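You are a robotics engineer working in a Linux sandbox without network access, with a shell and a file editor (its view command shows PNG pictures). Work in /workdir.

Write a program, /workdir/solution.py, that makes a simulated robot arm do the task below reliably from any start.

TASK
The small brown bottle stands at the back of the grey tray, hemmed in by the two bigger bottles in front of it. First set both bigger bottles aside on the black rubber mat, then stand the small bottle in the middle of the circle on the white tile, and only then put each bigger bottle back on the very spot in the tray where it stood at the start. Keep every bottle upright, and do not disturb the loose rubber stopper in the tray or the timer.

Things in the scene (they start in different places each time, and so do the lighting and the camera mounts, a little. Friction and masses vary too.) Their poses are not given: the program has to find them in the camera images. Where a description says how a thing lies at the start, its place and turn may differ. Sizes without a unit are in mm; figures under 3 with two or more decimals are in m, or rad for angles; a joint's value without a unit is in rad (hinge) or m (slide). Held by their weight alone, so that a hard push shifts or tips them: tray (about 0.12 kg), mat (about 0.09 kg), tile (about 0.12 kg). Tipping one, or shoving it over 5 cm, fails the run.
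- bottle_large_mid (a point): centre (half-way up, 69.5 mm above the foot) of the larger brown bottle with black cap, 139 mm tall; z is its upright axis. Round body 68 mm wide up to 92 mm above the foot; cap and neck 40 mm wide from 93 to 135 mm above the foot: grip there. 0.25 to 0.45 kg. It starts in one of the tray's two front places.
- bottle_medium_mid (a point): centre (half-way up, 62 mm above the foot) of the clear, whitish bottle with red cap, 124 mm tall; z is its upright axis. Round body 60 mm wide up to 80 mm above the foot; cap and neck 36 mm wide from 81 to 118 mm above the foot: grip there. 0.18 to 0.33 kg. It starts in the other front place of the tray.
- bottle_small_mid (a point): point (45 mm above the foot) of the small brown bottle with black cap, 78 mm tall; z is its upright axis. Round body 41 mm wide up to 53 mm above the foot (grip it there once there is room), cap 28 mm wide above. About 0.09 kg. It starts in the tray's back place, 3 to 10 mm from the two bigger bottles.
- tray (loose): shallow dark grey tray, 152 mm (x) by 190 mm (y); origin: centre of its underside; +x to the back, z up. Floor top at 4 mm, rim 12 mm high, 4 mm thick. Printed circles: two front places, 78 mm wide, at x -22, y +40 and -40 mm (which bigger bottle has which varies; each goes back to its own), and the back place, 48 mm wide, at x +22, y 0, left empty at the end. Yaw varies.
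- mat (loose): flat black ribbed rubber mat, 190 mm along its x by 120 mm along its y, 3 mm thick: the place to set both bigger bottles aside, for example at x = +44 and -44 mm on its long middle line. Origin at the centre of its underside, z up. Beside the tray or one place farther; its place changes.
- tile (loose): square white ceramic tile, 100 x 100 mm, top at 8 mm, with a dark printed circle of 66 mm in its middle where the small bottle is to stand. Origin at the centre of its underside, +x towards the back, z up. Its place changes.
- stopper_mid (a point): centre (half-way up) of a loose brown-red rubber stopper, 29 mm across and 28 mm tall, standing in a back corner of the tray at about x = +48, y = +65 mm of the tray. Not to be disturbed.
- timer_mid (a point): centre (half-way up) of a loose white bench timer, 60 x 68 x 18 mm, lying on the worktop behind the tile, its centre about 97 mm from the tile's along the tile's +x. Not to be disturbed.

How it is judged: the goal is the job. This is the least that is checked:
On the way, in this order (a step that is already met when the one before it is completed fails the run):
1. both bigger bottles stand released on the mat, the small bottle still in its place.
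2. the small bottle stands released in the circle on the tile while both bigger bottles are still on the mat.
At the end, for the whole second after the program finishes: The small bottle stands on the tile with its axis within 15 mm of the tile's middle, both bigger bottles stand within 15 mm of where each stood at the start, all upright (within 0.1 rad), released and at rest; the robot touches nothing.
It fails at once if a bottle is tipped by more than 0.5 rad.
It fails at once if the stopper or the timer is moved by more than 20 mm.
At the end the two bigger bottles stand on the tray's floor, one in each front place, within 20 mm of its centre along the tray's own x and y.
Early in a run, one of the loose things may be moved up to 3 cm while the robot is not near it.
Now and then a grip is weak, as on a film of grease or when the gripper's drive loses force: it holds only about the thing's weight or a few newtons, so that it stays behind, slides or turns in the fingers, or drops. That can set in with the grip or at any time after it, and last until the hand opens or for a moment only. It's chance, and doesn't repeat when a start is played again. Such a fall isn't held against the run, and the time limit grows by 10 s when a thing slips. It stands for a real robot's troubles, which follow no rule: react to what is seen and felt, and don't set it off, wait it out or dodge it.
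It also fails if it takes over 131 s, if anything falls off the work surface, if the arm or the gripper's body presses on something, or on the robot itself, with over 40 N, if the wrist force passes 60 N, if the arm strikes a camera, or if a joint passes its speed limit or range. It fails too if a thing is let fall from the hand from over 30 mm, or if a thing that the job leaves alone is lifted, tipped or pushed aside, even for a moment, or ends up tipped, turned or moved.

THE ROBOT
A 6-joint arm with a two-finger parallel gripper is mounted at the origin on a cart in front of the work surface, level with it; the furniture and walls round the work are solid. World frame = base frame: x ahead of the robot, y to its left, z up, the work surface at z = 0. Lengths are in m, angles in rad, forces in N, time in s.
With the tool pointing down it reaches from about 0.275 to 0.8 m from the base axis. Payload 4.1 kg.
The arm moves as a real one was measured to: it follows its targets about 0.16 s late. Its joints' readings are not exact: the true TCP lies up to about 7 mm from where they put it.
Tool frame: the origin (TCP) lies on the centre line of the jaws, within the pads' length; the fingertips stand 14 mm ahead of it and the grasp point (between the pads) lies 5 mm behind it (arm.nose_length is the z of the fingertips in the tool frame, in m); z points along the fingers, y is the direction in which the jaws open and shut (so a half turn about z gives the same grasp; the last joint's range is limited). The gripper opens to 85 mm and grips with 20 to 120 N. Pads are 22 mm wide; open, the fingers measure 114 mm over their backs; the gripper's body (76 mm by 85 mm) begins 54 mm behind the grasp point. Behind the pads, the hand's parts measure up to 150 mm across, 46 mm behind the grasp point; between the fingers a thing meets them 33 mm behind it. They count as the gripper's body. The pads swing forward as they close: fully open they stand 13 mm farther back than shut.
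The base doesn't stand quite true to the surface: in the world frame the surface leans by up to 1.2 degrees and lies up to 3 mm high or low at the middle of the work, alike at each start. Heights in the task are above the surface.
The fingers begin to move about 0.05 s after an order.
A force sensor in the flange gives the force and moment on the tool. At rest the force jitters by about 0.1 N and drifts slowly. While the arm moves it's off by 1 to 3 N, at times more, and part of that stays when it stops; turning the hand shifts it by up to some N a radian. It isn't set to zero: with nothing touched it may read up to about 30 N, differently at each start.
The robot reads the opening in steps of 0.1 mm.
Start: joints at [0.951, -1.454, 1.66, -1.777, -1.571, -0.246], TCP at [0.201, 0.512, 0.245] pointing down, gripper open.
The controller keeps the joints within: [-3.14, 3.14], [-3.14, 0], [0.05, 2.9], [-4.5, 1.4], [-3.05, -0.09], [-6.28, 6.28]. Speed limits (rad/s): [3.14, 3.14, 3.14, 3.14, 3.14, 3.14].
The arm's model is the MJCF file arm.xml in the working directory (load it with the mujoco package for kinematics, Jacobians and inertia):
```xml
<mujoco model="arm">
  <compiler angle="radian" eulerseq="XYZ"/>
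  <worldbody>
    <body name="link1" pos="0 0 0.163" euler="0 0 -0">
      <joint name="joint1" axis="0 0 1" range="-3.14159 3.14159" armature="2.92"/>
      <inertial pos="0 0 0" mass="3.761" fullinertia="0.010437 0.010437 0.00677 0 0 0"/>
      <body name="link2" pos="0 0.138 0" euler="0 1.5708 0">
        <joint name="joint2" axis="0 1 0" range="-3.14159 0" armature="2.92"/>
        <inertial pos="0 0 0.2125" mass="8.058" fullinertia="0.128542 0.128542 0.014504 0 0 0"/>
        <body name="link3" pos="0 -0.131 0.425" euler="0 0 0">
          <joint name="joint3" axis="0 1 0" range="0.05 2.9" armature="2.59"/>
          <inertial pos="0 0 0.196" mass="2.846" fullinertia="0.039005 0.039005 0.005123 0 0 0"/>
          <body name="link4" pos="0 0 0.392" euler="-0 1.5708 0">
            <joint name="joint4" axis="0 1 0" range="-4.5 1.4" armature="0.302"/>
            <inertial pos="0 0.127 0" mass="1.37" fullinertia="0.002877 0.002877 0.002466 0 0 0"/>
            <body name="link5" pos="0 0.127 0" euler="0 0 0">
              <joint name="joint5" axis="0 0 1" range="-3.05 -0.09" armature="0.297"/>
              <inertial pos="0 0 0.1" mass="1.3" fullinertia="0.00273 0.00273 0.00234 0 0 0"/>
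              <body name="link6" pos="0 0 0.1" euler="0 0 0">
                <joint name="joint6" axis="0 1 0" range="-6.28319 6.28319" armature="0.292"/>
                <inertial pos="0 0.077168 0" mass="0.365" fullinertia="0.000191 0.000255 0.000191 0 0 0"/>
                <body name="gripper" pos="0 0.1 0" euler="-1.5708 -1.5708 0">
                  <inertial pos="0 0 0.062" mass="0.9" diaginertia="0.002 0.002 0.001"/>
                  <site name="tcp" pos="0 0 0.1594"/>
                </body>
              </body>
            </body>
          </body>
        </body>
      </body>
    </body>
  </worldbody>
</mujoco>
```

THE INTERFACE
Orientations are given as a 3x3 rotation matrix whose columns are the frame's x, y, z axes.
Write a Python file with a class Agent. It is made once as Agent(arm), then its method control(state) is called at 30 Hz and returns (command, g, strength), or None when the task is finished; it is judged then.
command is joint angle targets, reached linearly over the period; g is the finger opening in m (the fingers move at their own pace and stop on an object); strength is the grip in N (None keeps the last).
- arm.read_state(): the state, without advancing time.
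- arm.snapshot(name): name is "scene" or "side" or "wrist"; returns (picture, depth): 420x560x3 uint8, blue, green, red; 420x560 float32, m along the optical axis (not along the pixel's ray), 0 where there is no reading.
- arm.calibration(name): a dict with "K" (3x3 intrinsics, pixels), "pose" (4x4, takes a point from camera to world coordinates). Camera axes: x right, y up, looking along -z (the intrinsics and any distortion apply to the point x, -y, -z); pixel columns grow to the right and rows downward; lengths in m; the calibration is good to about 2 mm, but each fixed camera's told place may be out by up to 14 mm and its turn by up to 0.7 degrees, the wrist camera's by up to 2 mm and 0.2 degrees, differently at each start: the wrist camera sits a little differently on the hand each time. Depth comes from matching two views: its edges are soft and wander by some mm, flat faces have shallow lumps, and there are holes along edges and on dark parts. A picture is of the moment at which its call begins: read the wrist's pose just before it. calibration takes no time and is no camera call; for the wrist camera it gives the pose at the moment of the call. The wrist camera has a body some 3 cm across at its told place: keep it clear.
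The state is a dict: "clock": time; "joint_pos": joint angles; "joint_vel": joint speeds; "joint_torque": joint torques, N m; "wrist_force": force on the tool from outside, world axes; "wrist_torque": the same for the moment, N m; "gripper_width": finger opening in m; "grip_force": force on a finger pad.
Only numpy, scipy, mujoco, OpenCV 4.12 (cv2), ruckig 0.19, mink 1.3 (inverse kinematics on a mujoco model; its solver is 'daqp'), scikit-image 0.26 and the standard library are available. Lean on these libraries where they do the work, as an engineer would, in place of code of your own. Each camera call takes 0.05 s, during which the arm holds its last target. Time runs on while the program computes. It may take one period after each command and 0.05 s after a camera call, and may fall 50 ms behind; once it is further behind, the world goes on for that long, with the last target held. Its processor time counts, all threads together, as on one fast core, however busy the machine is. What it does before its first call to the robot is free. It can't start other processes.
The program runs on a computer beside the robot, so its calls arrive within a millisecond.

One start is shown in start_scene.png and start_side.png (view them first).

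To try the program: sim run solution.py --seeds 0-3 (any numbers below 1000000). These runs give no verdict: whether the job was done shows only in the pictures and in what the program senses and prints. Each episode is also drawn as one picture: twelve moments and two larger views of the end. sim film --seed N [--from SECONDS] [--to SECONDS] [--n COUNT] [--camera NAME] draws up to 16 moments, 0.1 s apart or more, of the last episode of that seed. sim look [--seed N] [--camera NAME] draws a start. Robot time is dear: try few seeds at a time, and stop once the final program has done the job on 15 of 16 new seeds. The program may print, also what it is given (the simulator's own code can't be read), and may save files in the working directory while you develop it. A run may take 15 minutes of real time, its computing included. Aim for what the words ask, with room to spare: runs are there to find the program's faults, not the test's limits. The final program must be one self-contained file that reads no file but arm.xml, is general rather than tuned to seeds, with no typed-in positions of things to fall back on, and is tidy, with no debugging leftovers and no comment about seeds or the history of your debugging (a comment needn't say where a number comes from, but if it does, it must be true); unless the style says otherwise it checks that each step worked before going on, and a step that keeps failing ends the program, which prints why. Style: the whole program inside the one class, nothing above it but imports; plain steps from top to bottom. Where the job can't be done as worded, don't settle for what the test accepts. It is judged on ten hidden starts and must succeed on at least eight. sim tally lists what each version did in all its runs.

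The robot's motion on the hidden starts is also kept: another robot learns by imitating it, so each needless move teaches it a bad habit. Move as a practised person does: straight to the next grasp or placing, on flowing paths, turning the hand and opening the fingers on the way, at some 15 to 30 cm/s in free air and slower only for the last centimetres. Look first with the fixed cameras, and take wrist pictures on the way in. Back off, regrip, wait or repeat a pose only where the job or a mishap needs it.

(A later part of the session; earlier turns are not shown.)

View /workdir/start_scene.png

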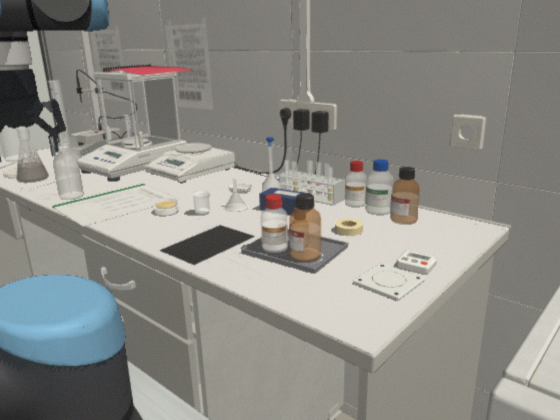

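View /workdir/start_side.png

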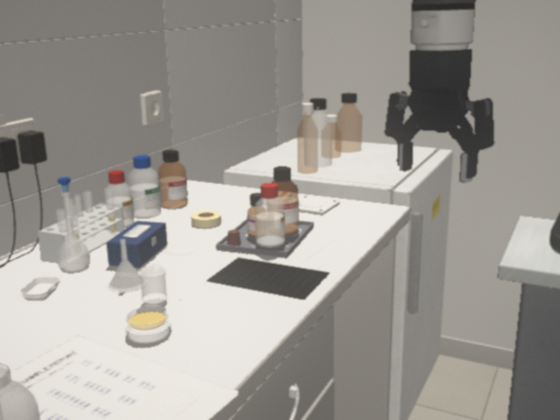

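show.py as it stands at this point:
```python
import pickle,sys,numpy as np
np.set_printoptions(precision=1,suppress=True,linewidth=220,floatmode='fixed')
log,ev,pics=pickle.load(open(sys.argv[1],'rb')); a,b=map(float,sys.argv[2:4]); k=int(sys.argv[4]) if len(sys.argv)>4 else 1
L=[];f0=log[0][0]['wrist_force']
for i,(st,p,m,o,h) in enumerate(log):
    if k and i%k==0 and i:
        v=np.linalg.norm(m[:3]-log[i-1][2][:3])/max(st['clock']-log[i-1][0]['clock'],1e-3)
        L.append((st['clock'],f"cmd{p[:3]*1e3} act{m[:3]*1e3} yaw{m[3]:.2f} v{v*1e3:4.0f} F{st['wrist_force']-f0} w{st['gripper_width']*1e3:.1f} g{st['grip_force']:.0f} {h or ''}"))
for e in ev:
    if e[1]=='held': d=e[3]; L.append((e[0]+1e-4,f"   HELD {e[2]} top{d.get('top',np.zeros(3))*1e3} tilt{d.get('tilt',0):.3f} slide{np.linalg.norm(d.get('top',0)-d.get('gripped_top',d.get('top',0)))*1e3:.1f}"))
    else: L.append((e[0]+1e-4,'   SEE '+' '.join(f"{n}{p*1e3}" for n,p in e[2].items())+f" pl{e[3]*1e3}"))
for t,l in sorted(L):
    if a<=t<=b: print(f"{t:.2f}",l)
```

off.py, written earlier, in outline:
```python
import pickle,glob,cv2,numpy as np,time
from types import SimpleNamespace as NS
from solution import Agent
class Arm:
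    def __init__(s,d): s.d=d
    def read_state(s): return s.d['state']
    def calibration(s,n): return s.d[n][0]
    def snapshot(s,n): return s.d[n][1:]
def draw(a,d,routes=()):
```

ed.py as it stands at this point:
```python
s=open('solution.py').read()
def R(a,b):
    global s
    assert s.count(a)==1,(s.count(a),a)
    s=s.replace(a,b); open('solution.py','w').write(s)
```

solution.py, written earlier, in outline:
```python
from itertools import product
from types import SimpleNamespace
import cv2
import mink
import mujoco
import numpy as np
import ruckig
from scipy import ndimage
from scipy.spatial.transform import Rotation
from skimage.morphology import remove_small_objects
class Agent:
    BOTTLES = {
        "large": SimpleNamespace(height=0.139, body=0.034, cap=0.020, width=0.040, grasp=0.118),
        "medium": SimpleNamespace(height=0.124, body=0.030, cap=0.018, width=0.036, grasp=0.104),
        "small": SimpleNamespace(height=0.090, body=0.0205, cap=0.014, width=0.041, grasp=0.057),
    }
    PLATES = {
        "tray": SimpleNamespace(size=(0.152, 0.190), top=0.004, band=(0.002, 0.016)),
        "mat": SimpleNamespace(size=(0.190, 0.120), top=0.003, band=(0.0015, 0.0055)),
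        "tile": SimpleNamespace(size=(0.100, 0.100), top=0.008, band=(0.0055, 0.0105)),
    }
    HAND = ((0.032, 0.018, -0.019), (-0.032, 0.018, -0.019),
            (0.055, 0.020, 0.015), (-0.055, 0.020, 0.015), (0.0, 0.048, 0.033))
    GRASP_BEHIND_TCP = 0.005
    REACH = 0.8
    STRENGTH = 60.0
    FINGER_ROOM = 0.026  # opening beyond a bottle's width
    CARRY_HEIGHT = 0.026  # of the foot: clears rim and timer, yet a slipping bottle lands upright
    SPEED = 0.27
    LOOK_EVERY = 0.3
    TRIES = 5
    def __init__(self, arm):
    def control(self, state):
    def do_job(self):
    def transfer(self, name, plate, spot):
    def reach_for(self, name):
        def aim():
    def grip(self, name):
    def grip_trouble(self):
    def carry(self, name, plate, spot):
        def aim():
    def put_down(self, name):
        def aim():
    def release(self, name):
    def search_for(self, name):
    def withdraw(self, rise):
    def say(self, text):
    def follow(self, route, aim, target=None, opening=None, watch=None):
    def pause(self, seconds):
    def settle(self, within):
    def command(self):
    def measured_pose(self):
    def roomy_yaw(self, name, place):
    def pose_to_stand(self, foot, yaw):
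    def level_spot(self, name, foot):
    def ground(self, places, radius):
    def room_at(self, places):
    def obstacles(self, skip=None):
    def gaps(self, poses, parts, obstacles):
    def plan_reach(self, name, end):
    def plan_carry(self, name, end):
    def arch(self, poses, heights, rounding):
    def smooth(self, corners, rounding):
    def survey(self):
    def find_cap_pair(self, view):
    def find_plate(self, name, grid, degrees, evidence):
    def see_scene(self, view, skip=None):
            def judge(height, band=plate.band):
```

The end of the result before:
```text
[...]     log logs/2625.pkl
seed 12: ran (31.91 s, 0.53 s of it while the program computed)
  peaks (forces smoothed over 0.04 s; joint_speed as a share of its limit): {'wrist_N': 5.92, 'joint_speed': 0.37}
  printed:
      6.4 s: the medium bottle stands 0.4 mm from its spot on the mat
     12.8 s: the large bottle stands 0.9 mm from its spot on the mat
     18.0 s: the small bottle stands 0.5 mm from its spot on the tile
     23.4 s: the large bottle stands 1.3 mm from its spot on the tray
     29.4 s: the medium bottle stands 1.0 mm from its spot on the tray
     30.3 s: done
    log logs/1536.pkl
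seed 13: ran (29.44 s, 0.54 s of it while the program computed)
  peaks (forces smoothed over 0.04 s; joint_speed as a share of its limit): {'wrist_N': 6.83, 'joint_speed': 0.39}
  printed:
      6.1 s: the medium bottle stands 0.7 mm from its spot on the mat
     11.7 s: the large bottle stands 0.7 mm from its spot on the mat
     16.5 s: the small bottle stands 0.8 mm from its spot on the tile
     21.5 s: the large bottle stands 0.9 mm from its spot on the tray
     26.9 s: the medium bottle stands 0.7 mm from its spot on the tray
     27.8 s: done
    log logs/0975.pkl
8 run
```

```bash
cd /workdir; cat > an.py <<'E'
import pickle,sys,glob,numpy as np
from solution import Agent as A
np.set_printoptions(precision=1,suppress=True,linewidth=220)
for f in sys.argv[1:] or sorted(glob.glob('logs/*.pkl')):
    log,ev,pics=pickle.load(open(f,'rb')); print(f,len(pics),'pics')
    last={}
    for e in ev:
        if e[1]=='scene':
            for n,p in e[2].items():
                if n in A.PLATES:
                    if n in last and (A.gap(p,last[n][1])>.005 or abs(p[2]-last[n][1][2])>.05): print('   jump',n,round(last[n][0],1),round(e[0],1),(p-last[n][1])*1e3)
                    last[n]=(e[0],p)
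    t=np.array([l[0]['clock'] for l in log]); F=np.array([l[0]['wrist_force'] for l in log]); F-=F[0]; P=np.array([l[2][:3] for l in log])
    k=np.linalg.norm(F,axis=1).argmax(); print('   Fmax',round(t[k],2),F[k],log[k][4],'w',log[k][0]['gripper_width'],'min grip',min(l[0]['grip_force'] for l in log if l[4]),'max slide',max(np.linalg.norm(e[3]['top']-e[3].get('gripped_top',e[3]['top'])) for e in ev if e[1]=='held' and e[2]).round(4),'dtmax',np.diff(t)[1:].max().round(3))
    # clearance
    feet={};i=0;sc=[e for e in ev if e[1]=='scene'];mn={}
    for (st,c,m,o,h) in log:
        while i<len(sc) and sc[i][0]<=st['clock']:
            feet.update({n:p for n,p in sc[i][2].items() if n in A.BOTTLES}); i+=1
        if h:
            for n,p in feet.items():
                if n!=h: mn.setdefault((h,n),[]).append(A.gap(m,p)-A.BOTTLES[n].body-A.BOTTLES[h].body)
    print('   gaps',{a[0]+b[0]:(round(v[0]*1e3),round(min(v)*1e3,1)) for (a,b),v in mn.items()})
    v=np.linalg.norm(np.diff(P,axis=0),axis=1)/np.maximum(np.diff(t),1e-3)
    print('   ',''.join('_123456789'[min(9,int(x/.035))] for x in np.interp(np.arange(0,t[-1],.13),t[1:],v)))
E
python an.py
```

View /workdir/pics/film_22_6.png

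```text
logs/0107.pkl 59 pics
   jump tray 3.8 4.5 [-1.  -6.7 18.1]
   jump tray 8.6 9.2 [-3.9 -3.5 -6.9]
   Fmax 19.62 [-3.4  6.5 -1.5] medium w 0.034735999999999996 min grip 59.5349907875061 max slide 0.0002 dtmax 0.083
   gaps {'lm': (14, np.float64(14.2)), 'ls': (3, np.float64(3.1)), 'ms': (9, np.float64(7.9)), 'ml': (191, np.float64(25.4)), 'sm': (169, np.float64(169.3)), 'sl': (198, np.float64(197.6))}
    ____1367777777776786544321____1245776421____1353577777644321____1235776765311___135446777655431____1124677776421____255457777777777643431____1124677775211___1454577767544321____12357765311____24321
logs/0948.pkl 63 pics
   jump mat 1.9 4.8 [-13.2  -4.9  -4. ]
   jump tray 24.1 26.3 [ 8.5 -0.4 -2.7]
   Fmax 14.86 [-0.1 -1.7  6.5] small w 0.038584 min grip 59.262269139289856 max slide 0.0004 dtmax 0.083
   gaps {'ls': (4, np.float64(4.2)), 'lm': (16, np.float64(15.5)), 'ms': (7, np.float64(7.1)), 'ml': (342, np.float64(23.5)), 'sl': (319, np.float64(141.3)), 'sm': (303, np.float64(125.6))}
    _____35777777788788644421____123567777776321____24546777777776644321____123577677777776321____2544677777776455321____1235776531____14555677544321____123577777788775321___13545777777778644431____112467777787421____14421
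logs/0975.pkl 62 pics
   jump tray 2.1 2.5 [ -5.2   0.4 -10.7]
   jump tray 10.4 12.7 [ -6.1   0.4 -19.2]
   jump tray 17.3 17.7 [ -5.3   0.5 -23.1]
   jump tray 25.5 25.9 [ 7.7 -0.9 -6.7]
   Fmax 14.52 [ 2.2  6.4 -0.3] None w 0.041392 min grip 59.47920083999634 max slide 0.0003 dtmax 0.083
   gaps {'ms': (7, np.float64(7.4)), 'ls': (3, np.float64(3.2)), 'lm': (326, np.float64(19.7)), 'sm': (318, np.float64(136.4)), 'sl': (277, np.float64(83.7)), 'ml': (332, np.float64(21.4))}
    ____14677777777787887544321____12357767776421____24546776777786534311____1245777777765311___1354467777776555321____12457765311____366767644421____123467777677776321____2544677777777644431____123467777775321___14421
logs/1193.pkl 64 pics
   jump mat 1.9 4.9 [  7.7 -17.7   0.4]
   jump tray 7.2 7.5 [ -3.1  -1.  -56.9]
   jump tray 7.5 7.9 [ 2.  -0.7 62.8]
   jump tray 18.1 21.0 [  3.6  -8.7 -10.3]
   jump tray 21.0 21.3 [-1.8  8.1  9.7]
   Fmax 14.88 [-0.6  1.5  7. ] small w 0.038792 min grip 59.29505109786987 max slide 0.0005 dtmax 0.083
   gaps {'ms': (8, np.float64(7.5)), 'ls': (3, np.float64(2.5)), 'lm': (340, np.float64(21.9)), 'sm': (301, np.float64(105.6)), 'sl': (294, np.float64(116.2)), 'ml': (25, np.float64(-2.6))}
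    ____1367777777887787534321____124577778764321____25446777777776544321____12357777777776321____2454577777776555321____123565676421____14666677544321____12357777878775211___13544677777777644431____1124677777775421____24321
logs/1536.pkl 67 pics
   jump mat 1.8 5.1 [-11.3  11.   -4.9]
   jump tray 11.1 14.0 [ -7.7   1.1 -29.2]
   jump tray 18.8 19.1 [-5.2 -0.5 14.4]
   jump tray 25.1 28.4 [ 6.9  0.3 16.8]
   Fmax 27.63 [-2.6  2.3 -4.4] medium w 0.034735999999999996 min grip 59.67947065830231 max slide 0.0002 dtmax 0.083
   gaps {'ms': (6, np.float64(6.2)), 'ls': (7, np.float64(7.0)), 'lm': (16, np.float64(-23.1)), 'sm': (394, np.float64(169.0)), 'sl': (354, np.float64(121.9)), 'ml': (23, np.float64(21.5))}
    ____136777777776777887534321____1245777777986421____3544677777777786544311____1235777777777765311___135457778777776555321____123577776421____24656777544321____1235777777777877521____1454577777778777644421____12346777777776421____24321
logs/1662.pkl 61 pics
   jump tray 1.6 2.3 [ -5.3   1.2 -24.1]
   jump mat 2.8 3.8 [23.8 -2.5 -0.2]
   jump tray 4.2 6.2 [ -5.2   0.2 -33.7]
   Fmax 20.31 [-4.1  1.3 14.3] None w 0.034735999999999996 min grip 33.98327887058258 max slide 0.0003 dtmax 0.083
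   gaps {'lm': (17, np.float64(15.6)), 'ls': (5, np.float64(5.2)), 'ml': (166, np.float64(22.4)), 'ms': (7, np.float64(7.3)), 'sl': (154, np.float64(109.8)), 'sm': (136, np.float64(57.7))}
    ____2577777778897887544321____1235665321____244467777544321____12444667775321___14545677655531____11345777777777875321___14655677544421____12357776667874221____35456777654431____1124676421____14421
logs/1714.pkl 63 pics
   Fmax 14.76 [-3.  -1.2  7.7] small w 0.038584 min grip 59.74448382854462 max slide 0.0003 dtmax 0.083
   gaps {'ms': (7, np.float64(7.4)), 'ls': (3, np.float64(3.5)), 'lm': (344, np.float64(24.5)), 'sm': (307, np.float64(112.3)), 'sl': (292, np.float64(114.0)), 'ml': (27, np.float64(-15.2))}
    ____136777777788788754431____1124677777864211___14545777777777744321____11246777777776421____1454577778776555321____123565676421____13666677544321____1235777777886421____14545777777777644431____1224677776775321____24321
logs/2625.pkl 56 pics
   jump mat 2.6 4.3 [-6.7 25.9  4.6]
   jump tray 8.3 9.0 [-5.6 -2.5 -2. ]
   jump tray 17.8 18.2 [ 1.9  5.3 -3.1]
   jump tray 18.2 20.0 [  0.   -5.8 -31.5]
   Fmax 17.16 [-5.   2.4  9. ] None w 0.038376 min grip 59.35886085033417 max slide 0.0003 dtmax 0.083
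   gaps {'ml': (14, np.float64(14.2)), 'ms': (7, np.float64(7.4)), 'ls': (5, np.float64(4.2)), 'lm': (180, np.float64(21.7)), 'sl': (135, np.float64(134.8)), 'sm': (147, np.float64(146.7))}
    ____13677777787887555321____12345654311___145456777654431____112467776421____14445677755421____123466776321____25546776777776434321____12357777521____245456777654421____11246774211___13431
```

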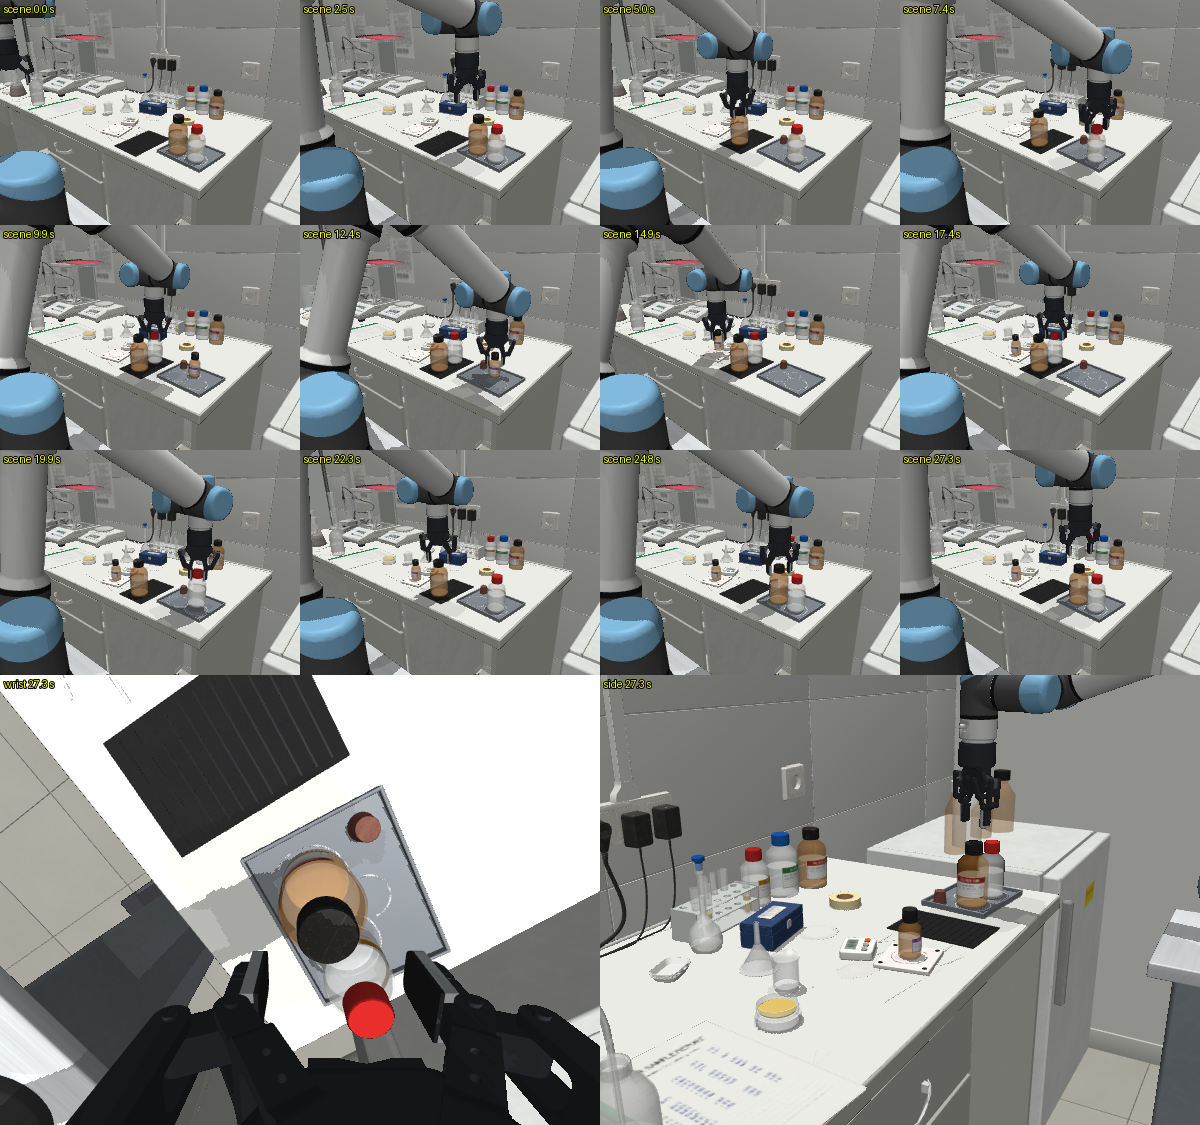

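```bash
cd /workdir; python show.py logs/1662.pkl 18.9 20.5 2 | cut -c1-200; cat > t2.py <<'E'
from off import *
def load(f):
    log,ev,pics=pickle.load(open(f,'rb'))
    return [(c,st,{'K':K,'pose':T},cv2.imdecode(I,1),cv2.imdecode(D,-1).astype('f')/1e4,h) for c,st,K,T,I,D,h in pics]
if __name__=='__main__':
    P=load('logs/1662.pkl'); arm=Arm({'state':P[0][1]}); a=Agent(arm); o=[]
    for c,st,cal,I,D,h in P:
        if c=='wrist' and 19.2<st['clock']<20.5 or 12.2<st['clock']<13.1:
            arm.d={'state':st,c:(cal,I,D)}; v=a.view(c); print(st['clock'])
            o.append(np.vstack([I,cv2.applyColorMap(np.nan_to_num((v.height+.003)/.04*255).clip(0,255).astype('u1'),cv2.COLORMAP_TURBO)]))
    cv2.imwrite('w.png',np.hstack(o[-4:]))
E
python t2.py
```

View /workdir/w.png

```text
18.96 cmd[686.2  28.0 132.2] act[686.1  68.4 131.7] yaw0.43 v 250 F[ 2.0 -1.8 -2.7] w34.7 g60 medium
19.02 cmd[677.7  15.4 132.3] act[688.3  53.0 131.7] yaw0.43 v 229 F[ 2.3 -0.9 -2.5] w34.7 g60 medium
19.09 cmd[653.4  -3.7 132.5] act[686.6  38.6 131.7] yaw0.43 v 216 F[ 2.2 -1.5 -2.3] w34.7 g60 medium
19.09    HELD True top[  0.2   0.0 -19.9] tilt-0.003 slide0.1
19.09    SEE mat[535.8 189.4 -67.5] pl[-7.4 -5.5  6.5]
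19.21 cmd[636.1 -10.6 132.6] act[674.0  15.4 131.9] yaw0.43 v 212 F[ 2.3 -1.0 -3.0] w34.7 g60 medium
19.27 cmd[617.1 -15.2 132.6] act[662.3   4.7 132.1] yaw0.43 v 250 F[ 2.6 -2.7 -3.0] w34.7 g60 medium
19.34 cmd[598.0 -19.2 132.7] act[647.1  -4.2 132.3] yaw0.43 v 268 F[ 2.2 -2.7 -2.8] w34.7 g60 medium
19.41 cmd[573.4 -25.0 132.8] act[629.8 -10.8 132.5] yaw0.43 v 280 F[ 2.2 -2.4 -1.4] w34.7 g60 medium
19.44    HELD True top[  0.2   0.0 -19.9] tilt0.007 slide0.1
19.44    SEE mat[536.0 187.4 -67.8] pl[-7.1 -5.4  5.8]
19.52 cmd[552.6 -29.9 132.4] act[597.0 -19.7 132.9] yaw0.43 v 295 F[-1.6 -2.5 -1.6] w34.7 g60 medium
19.59 cmd[542.4 -33.4 132.2] act[580.8 -23.6 133.0] yaw0.43 v 250 F[ 2.2 -2.2 -1.1] w34.7 g60 medium
19.66 cmd[535.2 -35.4 131.5] act[565.2 -27.4 132.8] yaw0.43 v 234 F[ 1.3 -0.6 -1.3] w34.7 g60 medium
19.73 cmd[529.8 -36.4 128.9] act[552.5 -30.8 132.5] yaw0.43 v 186 F[ 1.0 -1.7 -1.6] w34.7 g60 medium
19.79 cmd[526.1 -37.2 119.7] act[542.8 -33.4 131.8] yaw0.43 v 140 F[ 1.6 -2.3 -2.3] w34.7 g60 medium
19.79    HELD True top[  0.3   0.0 -19.9] tilt0.001 slide0.1
19.79    SEE tray[ 552.7    1.0 -102.0] mat[535.6 187.0 -68.7] pl[-7.5 -4.9  5.6]
19.91 cmd[526.6 -37.6 115.3] act[531.7 -35.9 127.1] yaw0.43 v  86 F[ 1.5 -1.0 -2.2] w34.7 g60 medium
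19.98 cmd[526.8 -37.7 112.1] act[528.8 -36.7 123.1] yaw0.43 v  76 F[ 0.5 -1.6 -2.0] w34.7 g60 medium
20.04 cmd[526.7 -37.7 109.8] act[527.5 -37.2 118.7] yaw0.43 v  67 F[ 1.3 -0.9 -1.6] w34.7 g60 medium
20.11 cmd[526.7 -37.7 109.5] act[527.0 -37.4 114.9] yaw0.43 v  54 F[ 1.4 -1.5 -2.7] w34.7 g60 medium
20.18 cmd[526.7 -37.7 109.5] act[526.7 -37.5 112.1] yaw0.43 v  37 F[ 1.9 -1.2 -1.7] w34.7 g60 medium
20.24 cmd[526.7 -37.7 109.5] act[526.6 -37.6 110.5] yaw0.43 v  20 F[-1.1 -0.2  8.6] w34.7 g61 medium
20.31 cmd[526.7 -37.7 109.5] act[526.9 -37.5 110.3] yaw0.43 v   3 F[-4.1  1.3 14.3] w34.7 g61 
20.38 cmd[526.7 -37.7 109.5] act[526.8 -37.6 109.9] yaw0.43 v  12 F[ 1.0 -1.6  0.3] w40.7 g0 
20.44 cmd[526.7 -37.7 110.0] act[526.7 -37.7 109.6] yaw0.43 v   3 F[ 1.3 -1.5  0.7] w50.4 g0 
12.475
12.7583
19.4417
19.7917
20.4417
```

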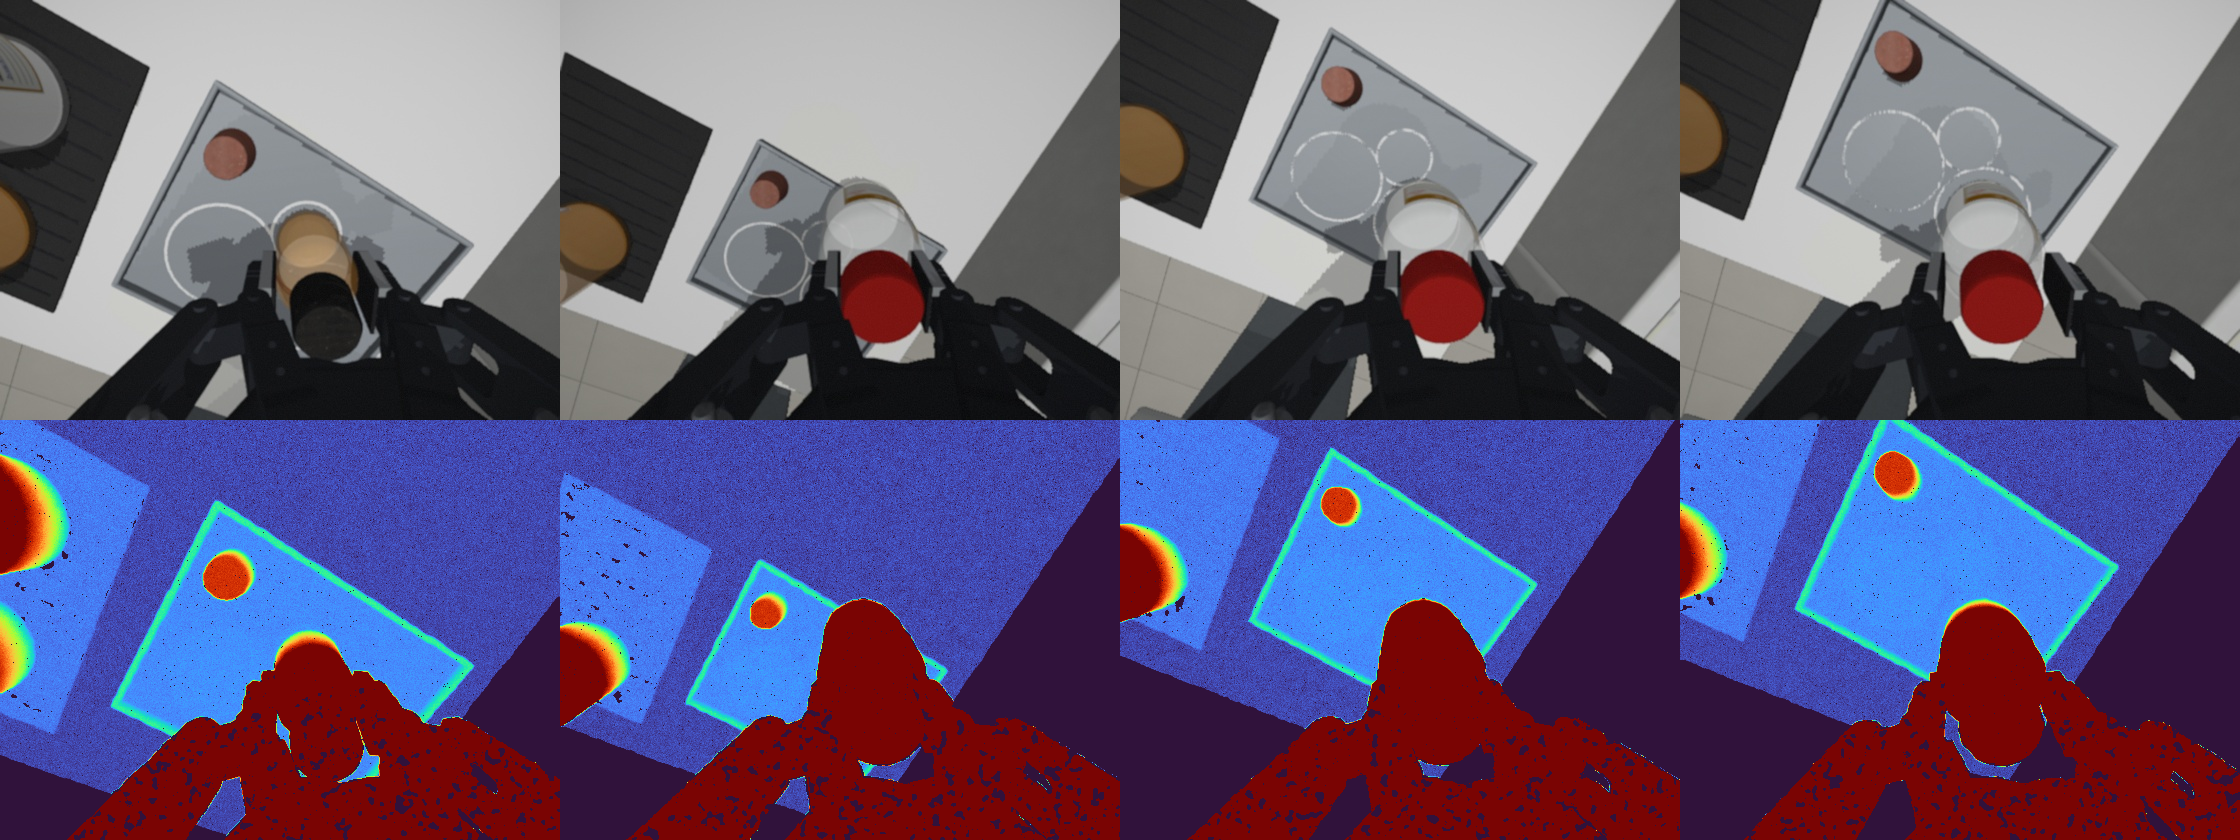

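```bash
cd /workdir; python - <<'E'
from ed import R
R("grasp=0.118","grasp=0.122");R("grasp=0.104","grasp=0.107")
R('''    # Size, height of the face that bottles stand on, and the band of heights that marks it.
    PLATES = {
        "tray": SimpleNamespace(size=(0.152, 0.190), top=0.004, band=(0.002, 0.016)),
        "mat": SimpleNamespace(size=(0.190, 0.120), top=0.003, band=(0.0015, 0.0055)),
        "tile": SimpleNamespace(size=(0.100, 0.100), top=0.008, band=(0.0055, 0.0105)),
''','''    # Size, height of the face that bottles stand on, and height of the rim.
    PLATES = {
        "tray": SimpleNamespace(size=(0.152, 0.190), top=0.004, rim=0.012),
        "mat": SimpleNamespace(size=(0.190, 0.120), top=0.003, rim=None),
        "tile": SimpleNamespace(size=(0.100, 0.100), top=0.008, rim=None),
''')
R("    CARRY_HEIGHT = 0.026  # of the foot: clears rim and timer, yet a slipping bottle lands upright\n","")
R("    GRASP_BEHIND_TCP = 0.005\n","    GRASP_BEHIND_TCP = 0.005\n    TIPS_AHEAD = 0.019  # of the grasp point\n")
R("bottle.grasp + 0.019 + 0.012","bottle.grasp + self.TIPS_AHEAD + 0.012")
R('''[:, 2, None] + 0.014
        low = self.CARRY_HEIGHT + hang
''','''[:, 2, None] + 0.012
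        low = bottle.height + self.TIPS_AHEAD + 0.010  # a bottle that drops is not dragged over
''')
R("heights[best], 0.010)","heights[best], 0.014)")
R(" - (0, 0, 0.0004), yaw",", yaw")
R('''            def judge(height, band=plate.band):
                return np.where(height < 0.016, np.where((height > band[0]) & (height < band[1]), 1, -1), 0)

''','')
R('''self.match(view, judge, plate.top, plate.size, self.plates[name], turns, 0.06, 0.002)''','''self.match(partial(self.plate_signs, view, plate), plate.size, self.plates[name],
                             turns, search=0.06, cell=0.002)''')
R("from itertools","from functools import partial\nfrom itertools")
R('''    def see_cap(self''','''    def plate_signs(self, view, plate, grid):
        height = self.from_above(view, view.height, grid, plate.top)
        below = height < max(plate.top - 0.0025, plate.top / 2)
        on = ~below & (height < plate.top + 0.0025)
        if not plate.rim:
            return np.select([on, height < 0.016], [1, -1])
        on |= np.abs(self.from_above(view, view.height, grid, plate.rim) - plate.rim) < 0.003
        return np.select([on, below], [1, -1])

    def see_cap(self''')
R('''        def judge(height):
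            return np.where(height < top + 0.004, np.where(height > top - 0.003, 1, -1), 0)

        fit = self.match(view, judge, top, bottle.cap, np.r_[guess[:2], 0], [0.0], search, 0.001)
''','''        def signs(grid):
            height = self.from_above(view, view.height, grid, top)
            return np.select([height < top - 0.003, height < top + 0.004], [-1, 1])

        fit = self.match(signs, bottle.cap, np.r_[guess[:2], 0], [0.0], search, cell=0.001)
''')
R("def match(self, view, judge, level, size,","def match(self, judge, size,")
R("judge() turns heights into +1 (on it), -1 (off it) or 0 (hidden). Along a direction that","judge(grid) marks places +1 (on it), -1 (off it) or 0 (hidden). Along a direction that")
R("judge(self.from_above(view, view.height, grid, level)).astype","judge(grid).astype")
R("heights[self.covers(\"tray\", rim, 0.0) & ~on_floor] = 0.012","heights[self.covers(\"tray\", rim, 0.0) & ~on_floor] = self.PLATES[\"tray\"].rim")
# felt trigger
R("last_look, looked, trouble = -np.inf, False, None","last_look, looked, trouble, loads = -np.inf, False, None, []")
R("> 0.002\n            else:","> 0.004\n            else:")
R('''            interval = self.LOOK_EVERY if seen or route.gate - done > 0.05 else self.LOOK_EVERY / 3
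''','''            loads.append(self.state["wrist_force"][2])
            lighter = self.held and len(loads) > 12 and np.mean(loads[-2:]) > np.median(loads[-10:]) + 1.8
            urgent = lighter or (not seen and route.gate - done < 0.05)
            interval = self.LOOK_EVERY / 3 if urgent else self.LOOK_EVERY
''')
R('''        """Rises for a wider view of a bottle that does not stand where it was let go."""
        for rise in (0.08, 0.08):
            yield from self.withdraw(rise)
            view''','''        """Takes the camera above where a lost bottle was last seen, and higher if need be."""
        middle = (self.feet[name][:2] + self.pose[:2]) / 2
        for height in (0.08, 0.16):
            place = np.r_[middle - self.turn((0.05, 0), self.pose[3]), self.BOTTLES["large"].height + height]
            end = np.r_[self.in_world(place), self.pose[3], self.up()[:2]]
            above = np.r_[self.pose[:2], end[2], self.pose[3:]]
            yield from self.follow(self.smooth([self.pose, above, end], 0.02), lambda: end)
            yield from self.settle(0.004)
            view''')
R("self.pose[:2], axis=1) < 0.16]","self.feet[name][:2], axis=1) < 0.18]")
R('''        held.sole = held.top - bottle.height * held.axis
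''','''        held.sole = held.top - bottle.height * held.axis
        self.feet[held.name] = self.on_bench(view.hand[:3] + self.hand_frame(view.hand) @ held.sole)
''')
R('''    def held_foot(self):
        pose = self.measured_pose()
        return self.on_bench(pose[:3] + self.hand_frame(pose) @ self.held.sole)

''','')
R("foot = self.held_foot()","foot = self.feet[name]")
R('''        yield from self.withdraw(0.07)
''','''        yield from self.withdraw()
''')
R('''    def withdraw(self, rise):
        end = self.pose + np.r_[-rise * self.hand_frame(self.pose)[:, 2], 0, 0, 0]
''','''    def withdraw(self):
        end = self.pose + np.r_[0.07 * self.up(), 0, 0, 0]
''')
R('''            if trouble:
                yield from self.pause(0.3)
''','''            if trouble:
                yield from self.pause(0.3)  # until it has stopped rocking
''')
E
cat > t3.py <<'E'
from t2 import *
for f in sorted(glob.glob('logs/*.pkl')):
    P=load(f); arm=Arm({'state':P[0][1],'scene':P[0][2:5],'side':P[1][2:5]}); a=Agent(arm); a.survey(); T={n:[] for n in a.PLATES}
    for c,st,cal,I,D,h in P[2:]:
        arm.d={'state':st,c:(cal,I,D)}; v=a.view(c); a.see_scene(v)
        for n in T:
            if a.seen.get(n)==v.clock: T[n].append(a.plates[n])
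    print(f,*[f"{n} {len(t)} {np.ptp(np.array(t)[-20:],axis=0)*1e3}" for n,t in T.items()])
E
python t3.py; python off.py | grep -A5 -E "s5_|s6_|s7_"
```

View /workdir/w.png

```text
logs/0107.pkl tray 50 [ 2.2066  4.446  24.2172] mat 33 [ 2.479   2.3849 13.5692] tile 14 [ 4.5164  4.8363 18.4494]
logs/0948.pkl tray 38 [ 6.1744  3.1471 32.9868] mat 34 [3.2656 3.3228 8.4191] tile 55 [ 3.675   5.0683 10.1083]
logs/0975.pkl tray 39 [ 8.8547  4.6155 37.1775] mat 37 [1.9514 2.3857 2.5594] tile 55 [ 4.8014  4.2746 13.3322]
logs/1193.pkl tray 42 [ 3.2057  3.1915 16.0609] mat 35 [ 1.4588  2.9713 10.1125] tile 51 [ 2.2332  5.6336 14.5528]
logs/1536.pkl tray 39 [ 8.8529  4.0267 24.7288] mat 33 [2.2997 2.2541 2.8506] tile 55 [ 5.9066  5.4014 13.0388]
logs/1662.pkl tray 44 [ 5.1874  2.5665 34.7477] mat 51 [2.0791 2.6956 4.9205] tile 31 [ 2.064   3.8366 11.5565]
logs/1714.pkl tray 39 [ 3.1766  3.0048 20.1876] mat 33 [1.6381 3.2308 8.3842] tile 53 [ 2.4088  4.5944 11.5156]
logs/2625.pkl tray 48 [ 3.164   2.8048 20.7191] mat 37 [ 2.6852  1.4628 15.4921] tile 27 [ 1.6227  4.5023 17.7605]
data/s5_27354.pkl 0.274 {'tray': array([ 0.5462, -0.0013, -0.1212]), 'mat': array([ 0.555 ,  0.26  , -0.1745]), 'tile': array([0.52 , 0.475, 0.   ])} 0.07986247
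    medium yaw 1.20 1.20 reach len 0.637 zmax 0.250 T 2.8 carry len 0.294 foot 0.046 T 1.8 cpu 0.004 0.012
    large yaw 1.20 0.33 reach len 0.420 zmax 0.196 T 2.1 carry len 0.393 foot 0.046 T 2.2 cpu 0.003 0.011
    small yaw 0.33 0.33 reach len 0.398 zmax 0.196 T 2.0 carry len 0.659 foot 0.062 T 3.3 cpu 0.004 0.012
    large yaw 0.33 0.33 reach len 0.378 zmax 0.196 T 1.9 carry len 0.368 foot 0.046 T 2.1 cpu 0.003 0.011
    medium yaw 0.33 0.95 reach len 0.421 zmax 0.196 T 2.1 carry len 0.294 foot 0.046 T 1.8 cpu 0.003 0.011
data/s6_27537.pkl 0.271 {'tray': array([ 0.5503,  0.0112, -0.0955]), 'mat': array([ 0.505 ,  0.2   , -0.0349]), 'tile': array([0.52  , 0.37  , 0.2443])} 0.07871866
    large yaw 1.20 1.20 reach len 0.627 zmax 0.250 T 2.8 carry len 0.232 foot 0.046 T 1.6 cpu 0.004 0.013
    medium yaw 1.20 0.47 reach len 0.351 zmax 0.196 T 1.9 carry len 0.315 foot 0.046 T 1.9 cpu 0.004 0.012
    small yaw 0.47 0.47 reach len 0.329 zmax 0.181 T 1.8 carry len 0.526 foot 0.062 T 2.8 cpu 0.004 0.013
    medium yaw 0.47 0.47 reach len 0.314 zmax 0.181 T 1.7 carry len 0.295 foot 0.046 T 1.8 cpu 0.004 0.012
    large yaw 0.47 0.98 reach len 0.351 zmax 0.196 T 1.9 carry len 0.232 foot 0.046 T 1.6 cpu 0.003 0.012
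data/s7_27696.pkl 0.273 {'tray': array([0.5789, 0.0957, 0.2116]), 'mat': array([0.51  , 0.47  , 0.1047]), 'tile': array([0.555 , 0.285 , 0.2443])} 0.0785665
    large yaw 1.28 1.28 reach len 0.579 zmax 0.250 T 2.6 carry len 0.413 foot 0.046 T 2.3 cpu 0.004 0.012
    medium yaw 1.28 0.60 reach len 0.539 zmax 0.196 T 2.6 carry len 0.508 foot 0.046 T 2.7 cpu 0.003 0.012
    small yaw 0.60 0.60 reach len 0.510 zmax 0.181 T 2.5 carry len 0.289 foot 0.062 T 1.9 cpu 0.004 0.011
    medium yaw 0.60 0.60 reach len 0.328 zmax 0.181 T 1.8 carry len 0.518 foot 0.046 T 2.7 cpu 0.004 0.012
    large yaw 0.60 1.28 reach len 0.539 zmax 0.196 T 2.6 carry len 0.422 foot 0.046 T 2.3 cpu 0.004 0.012
```

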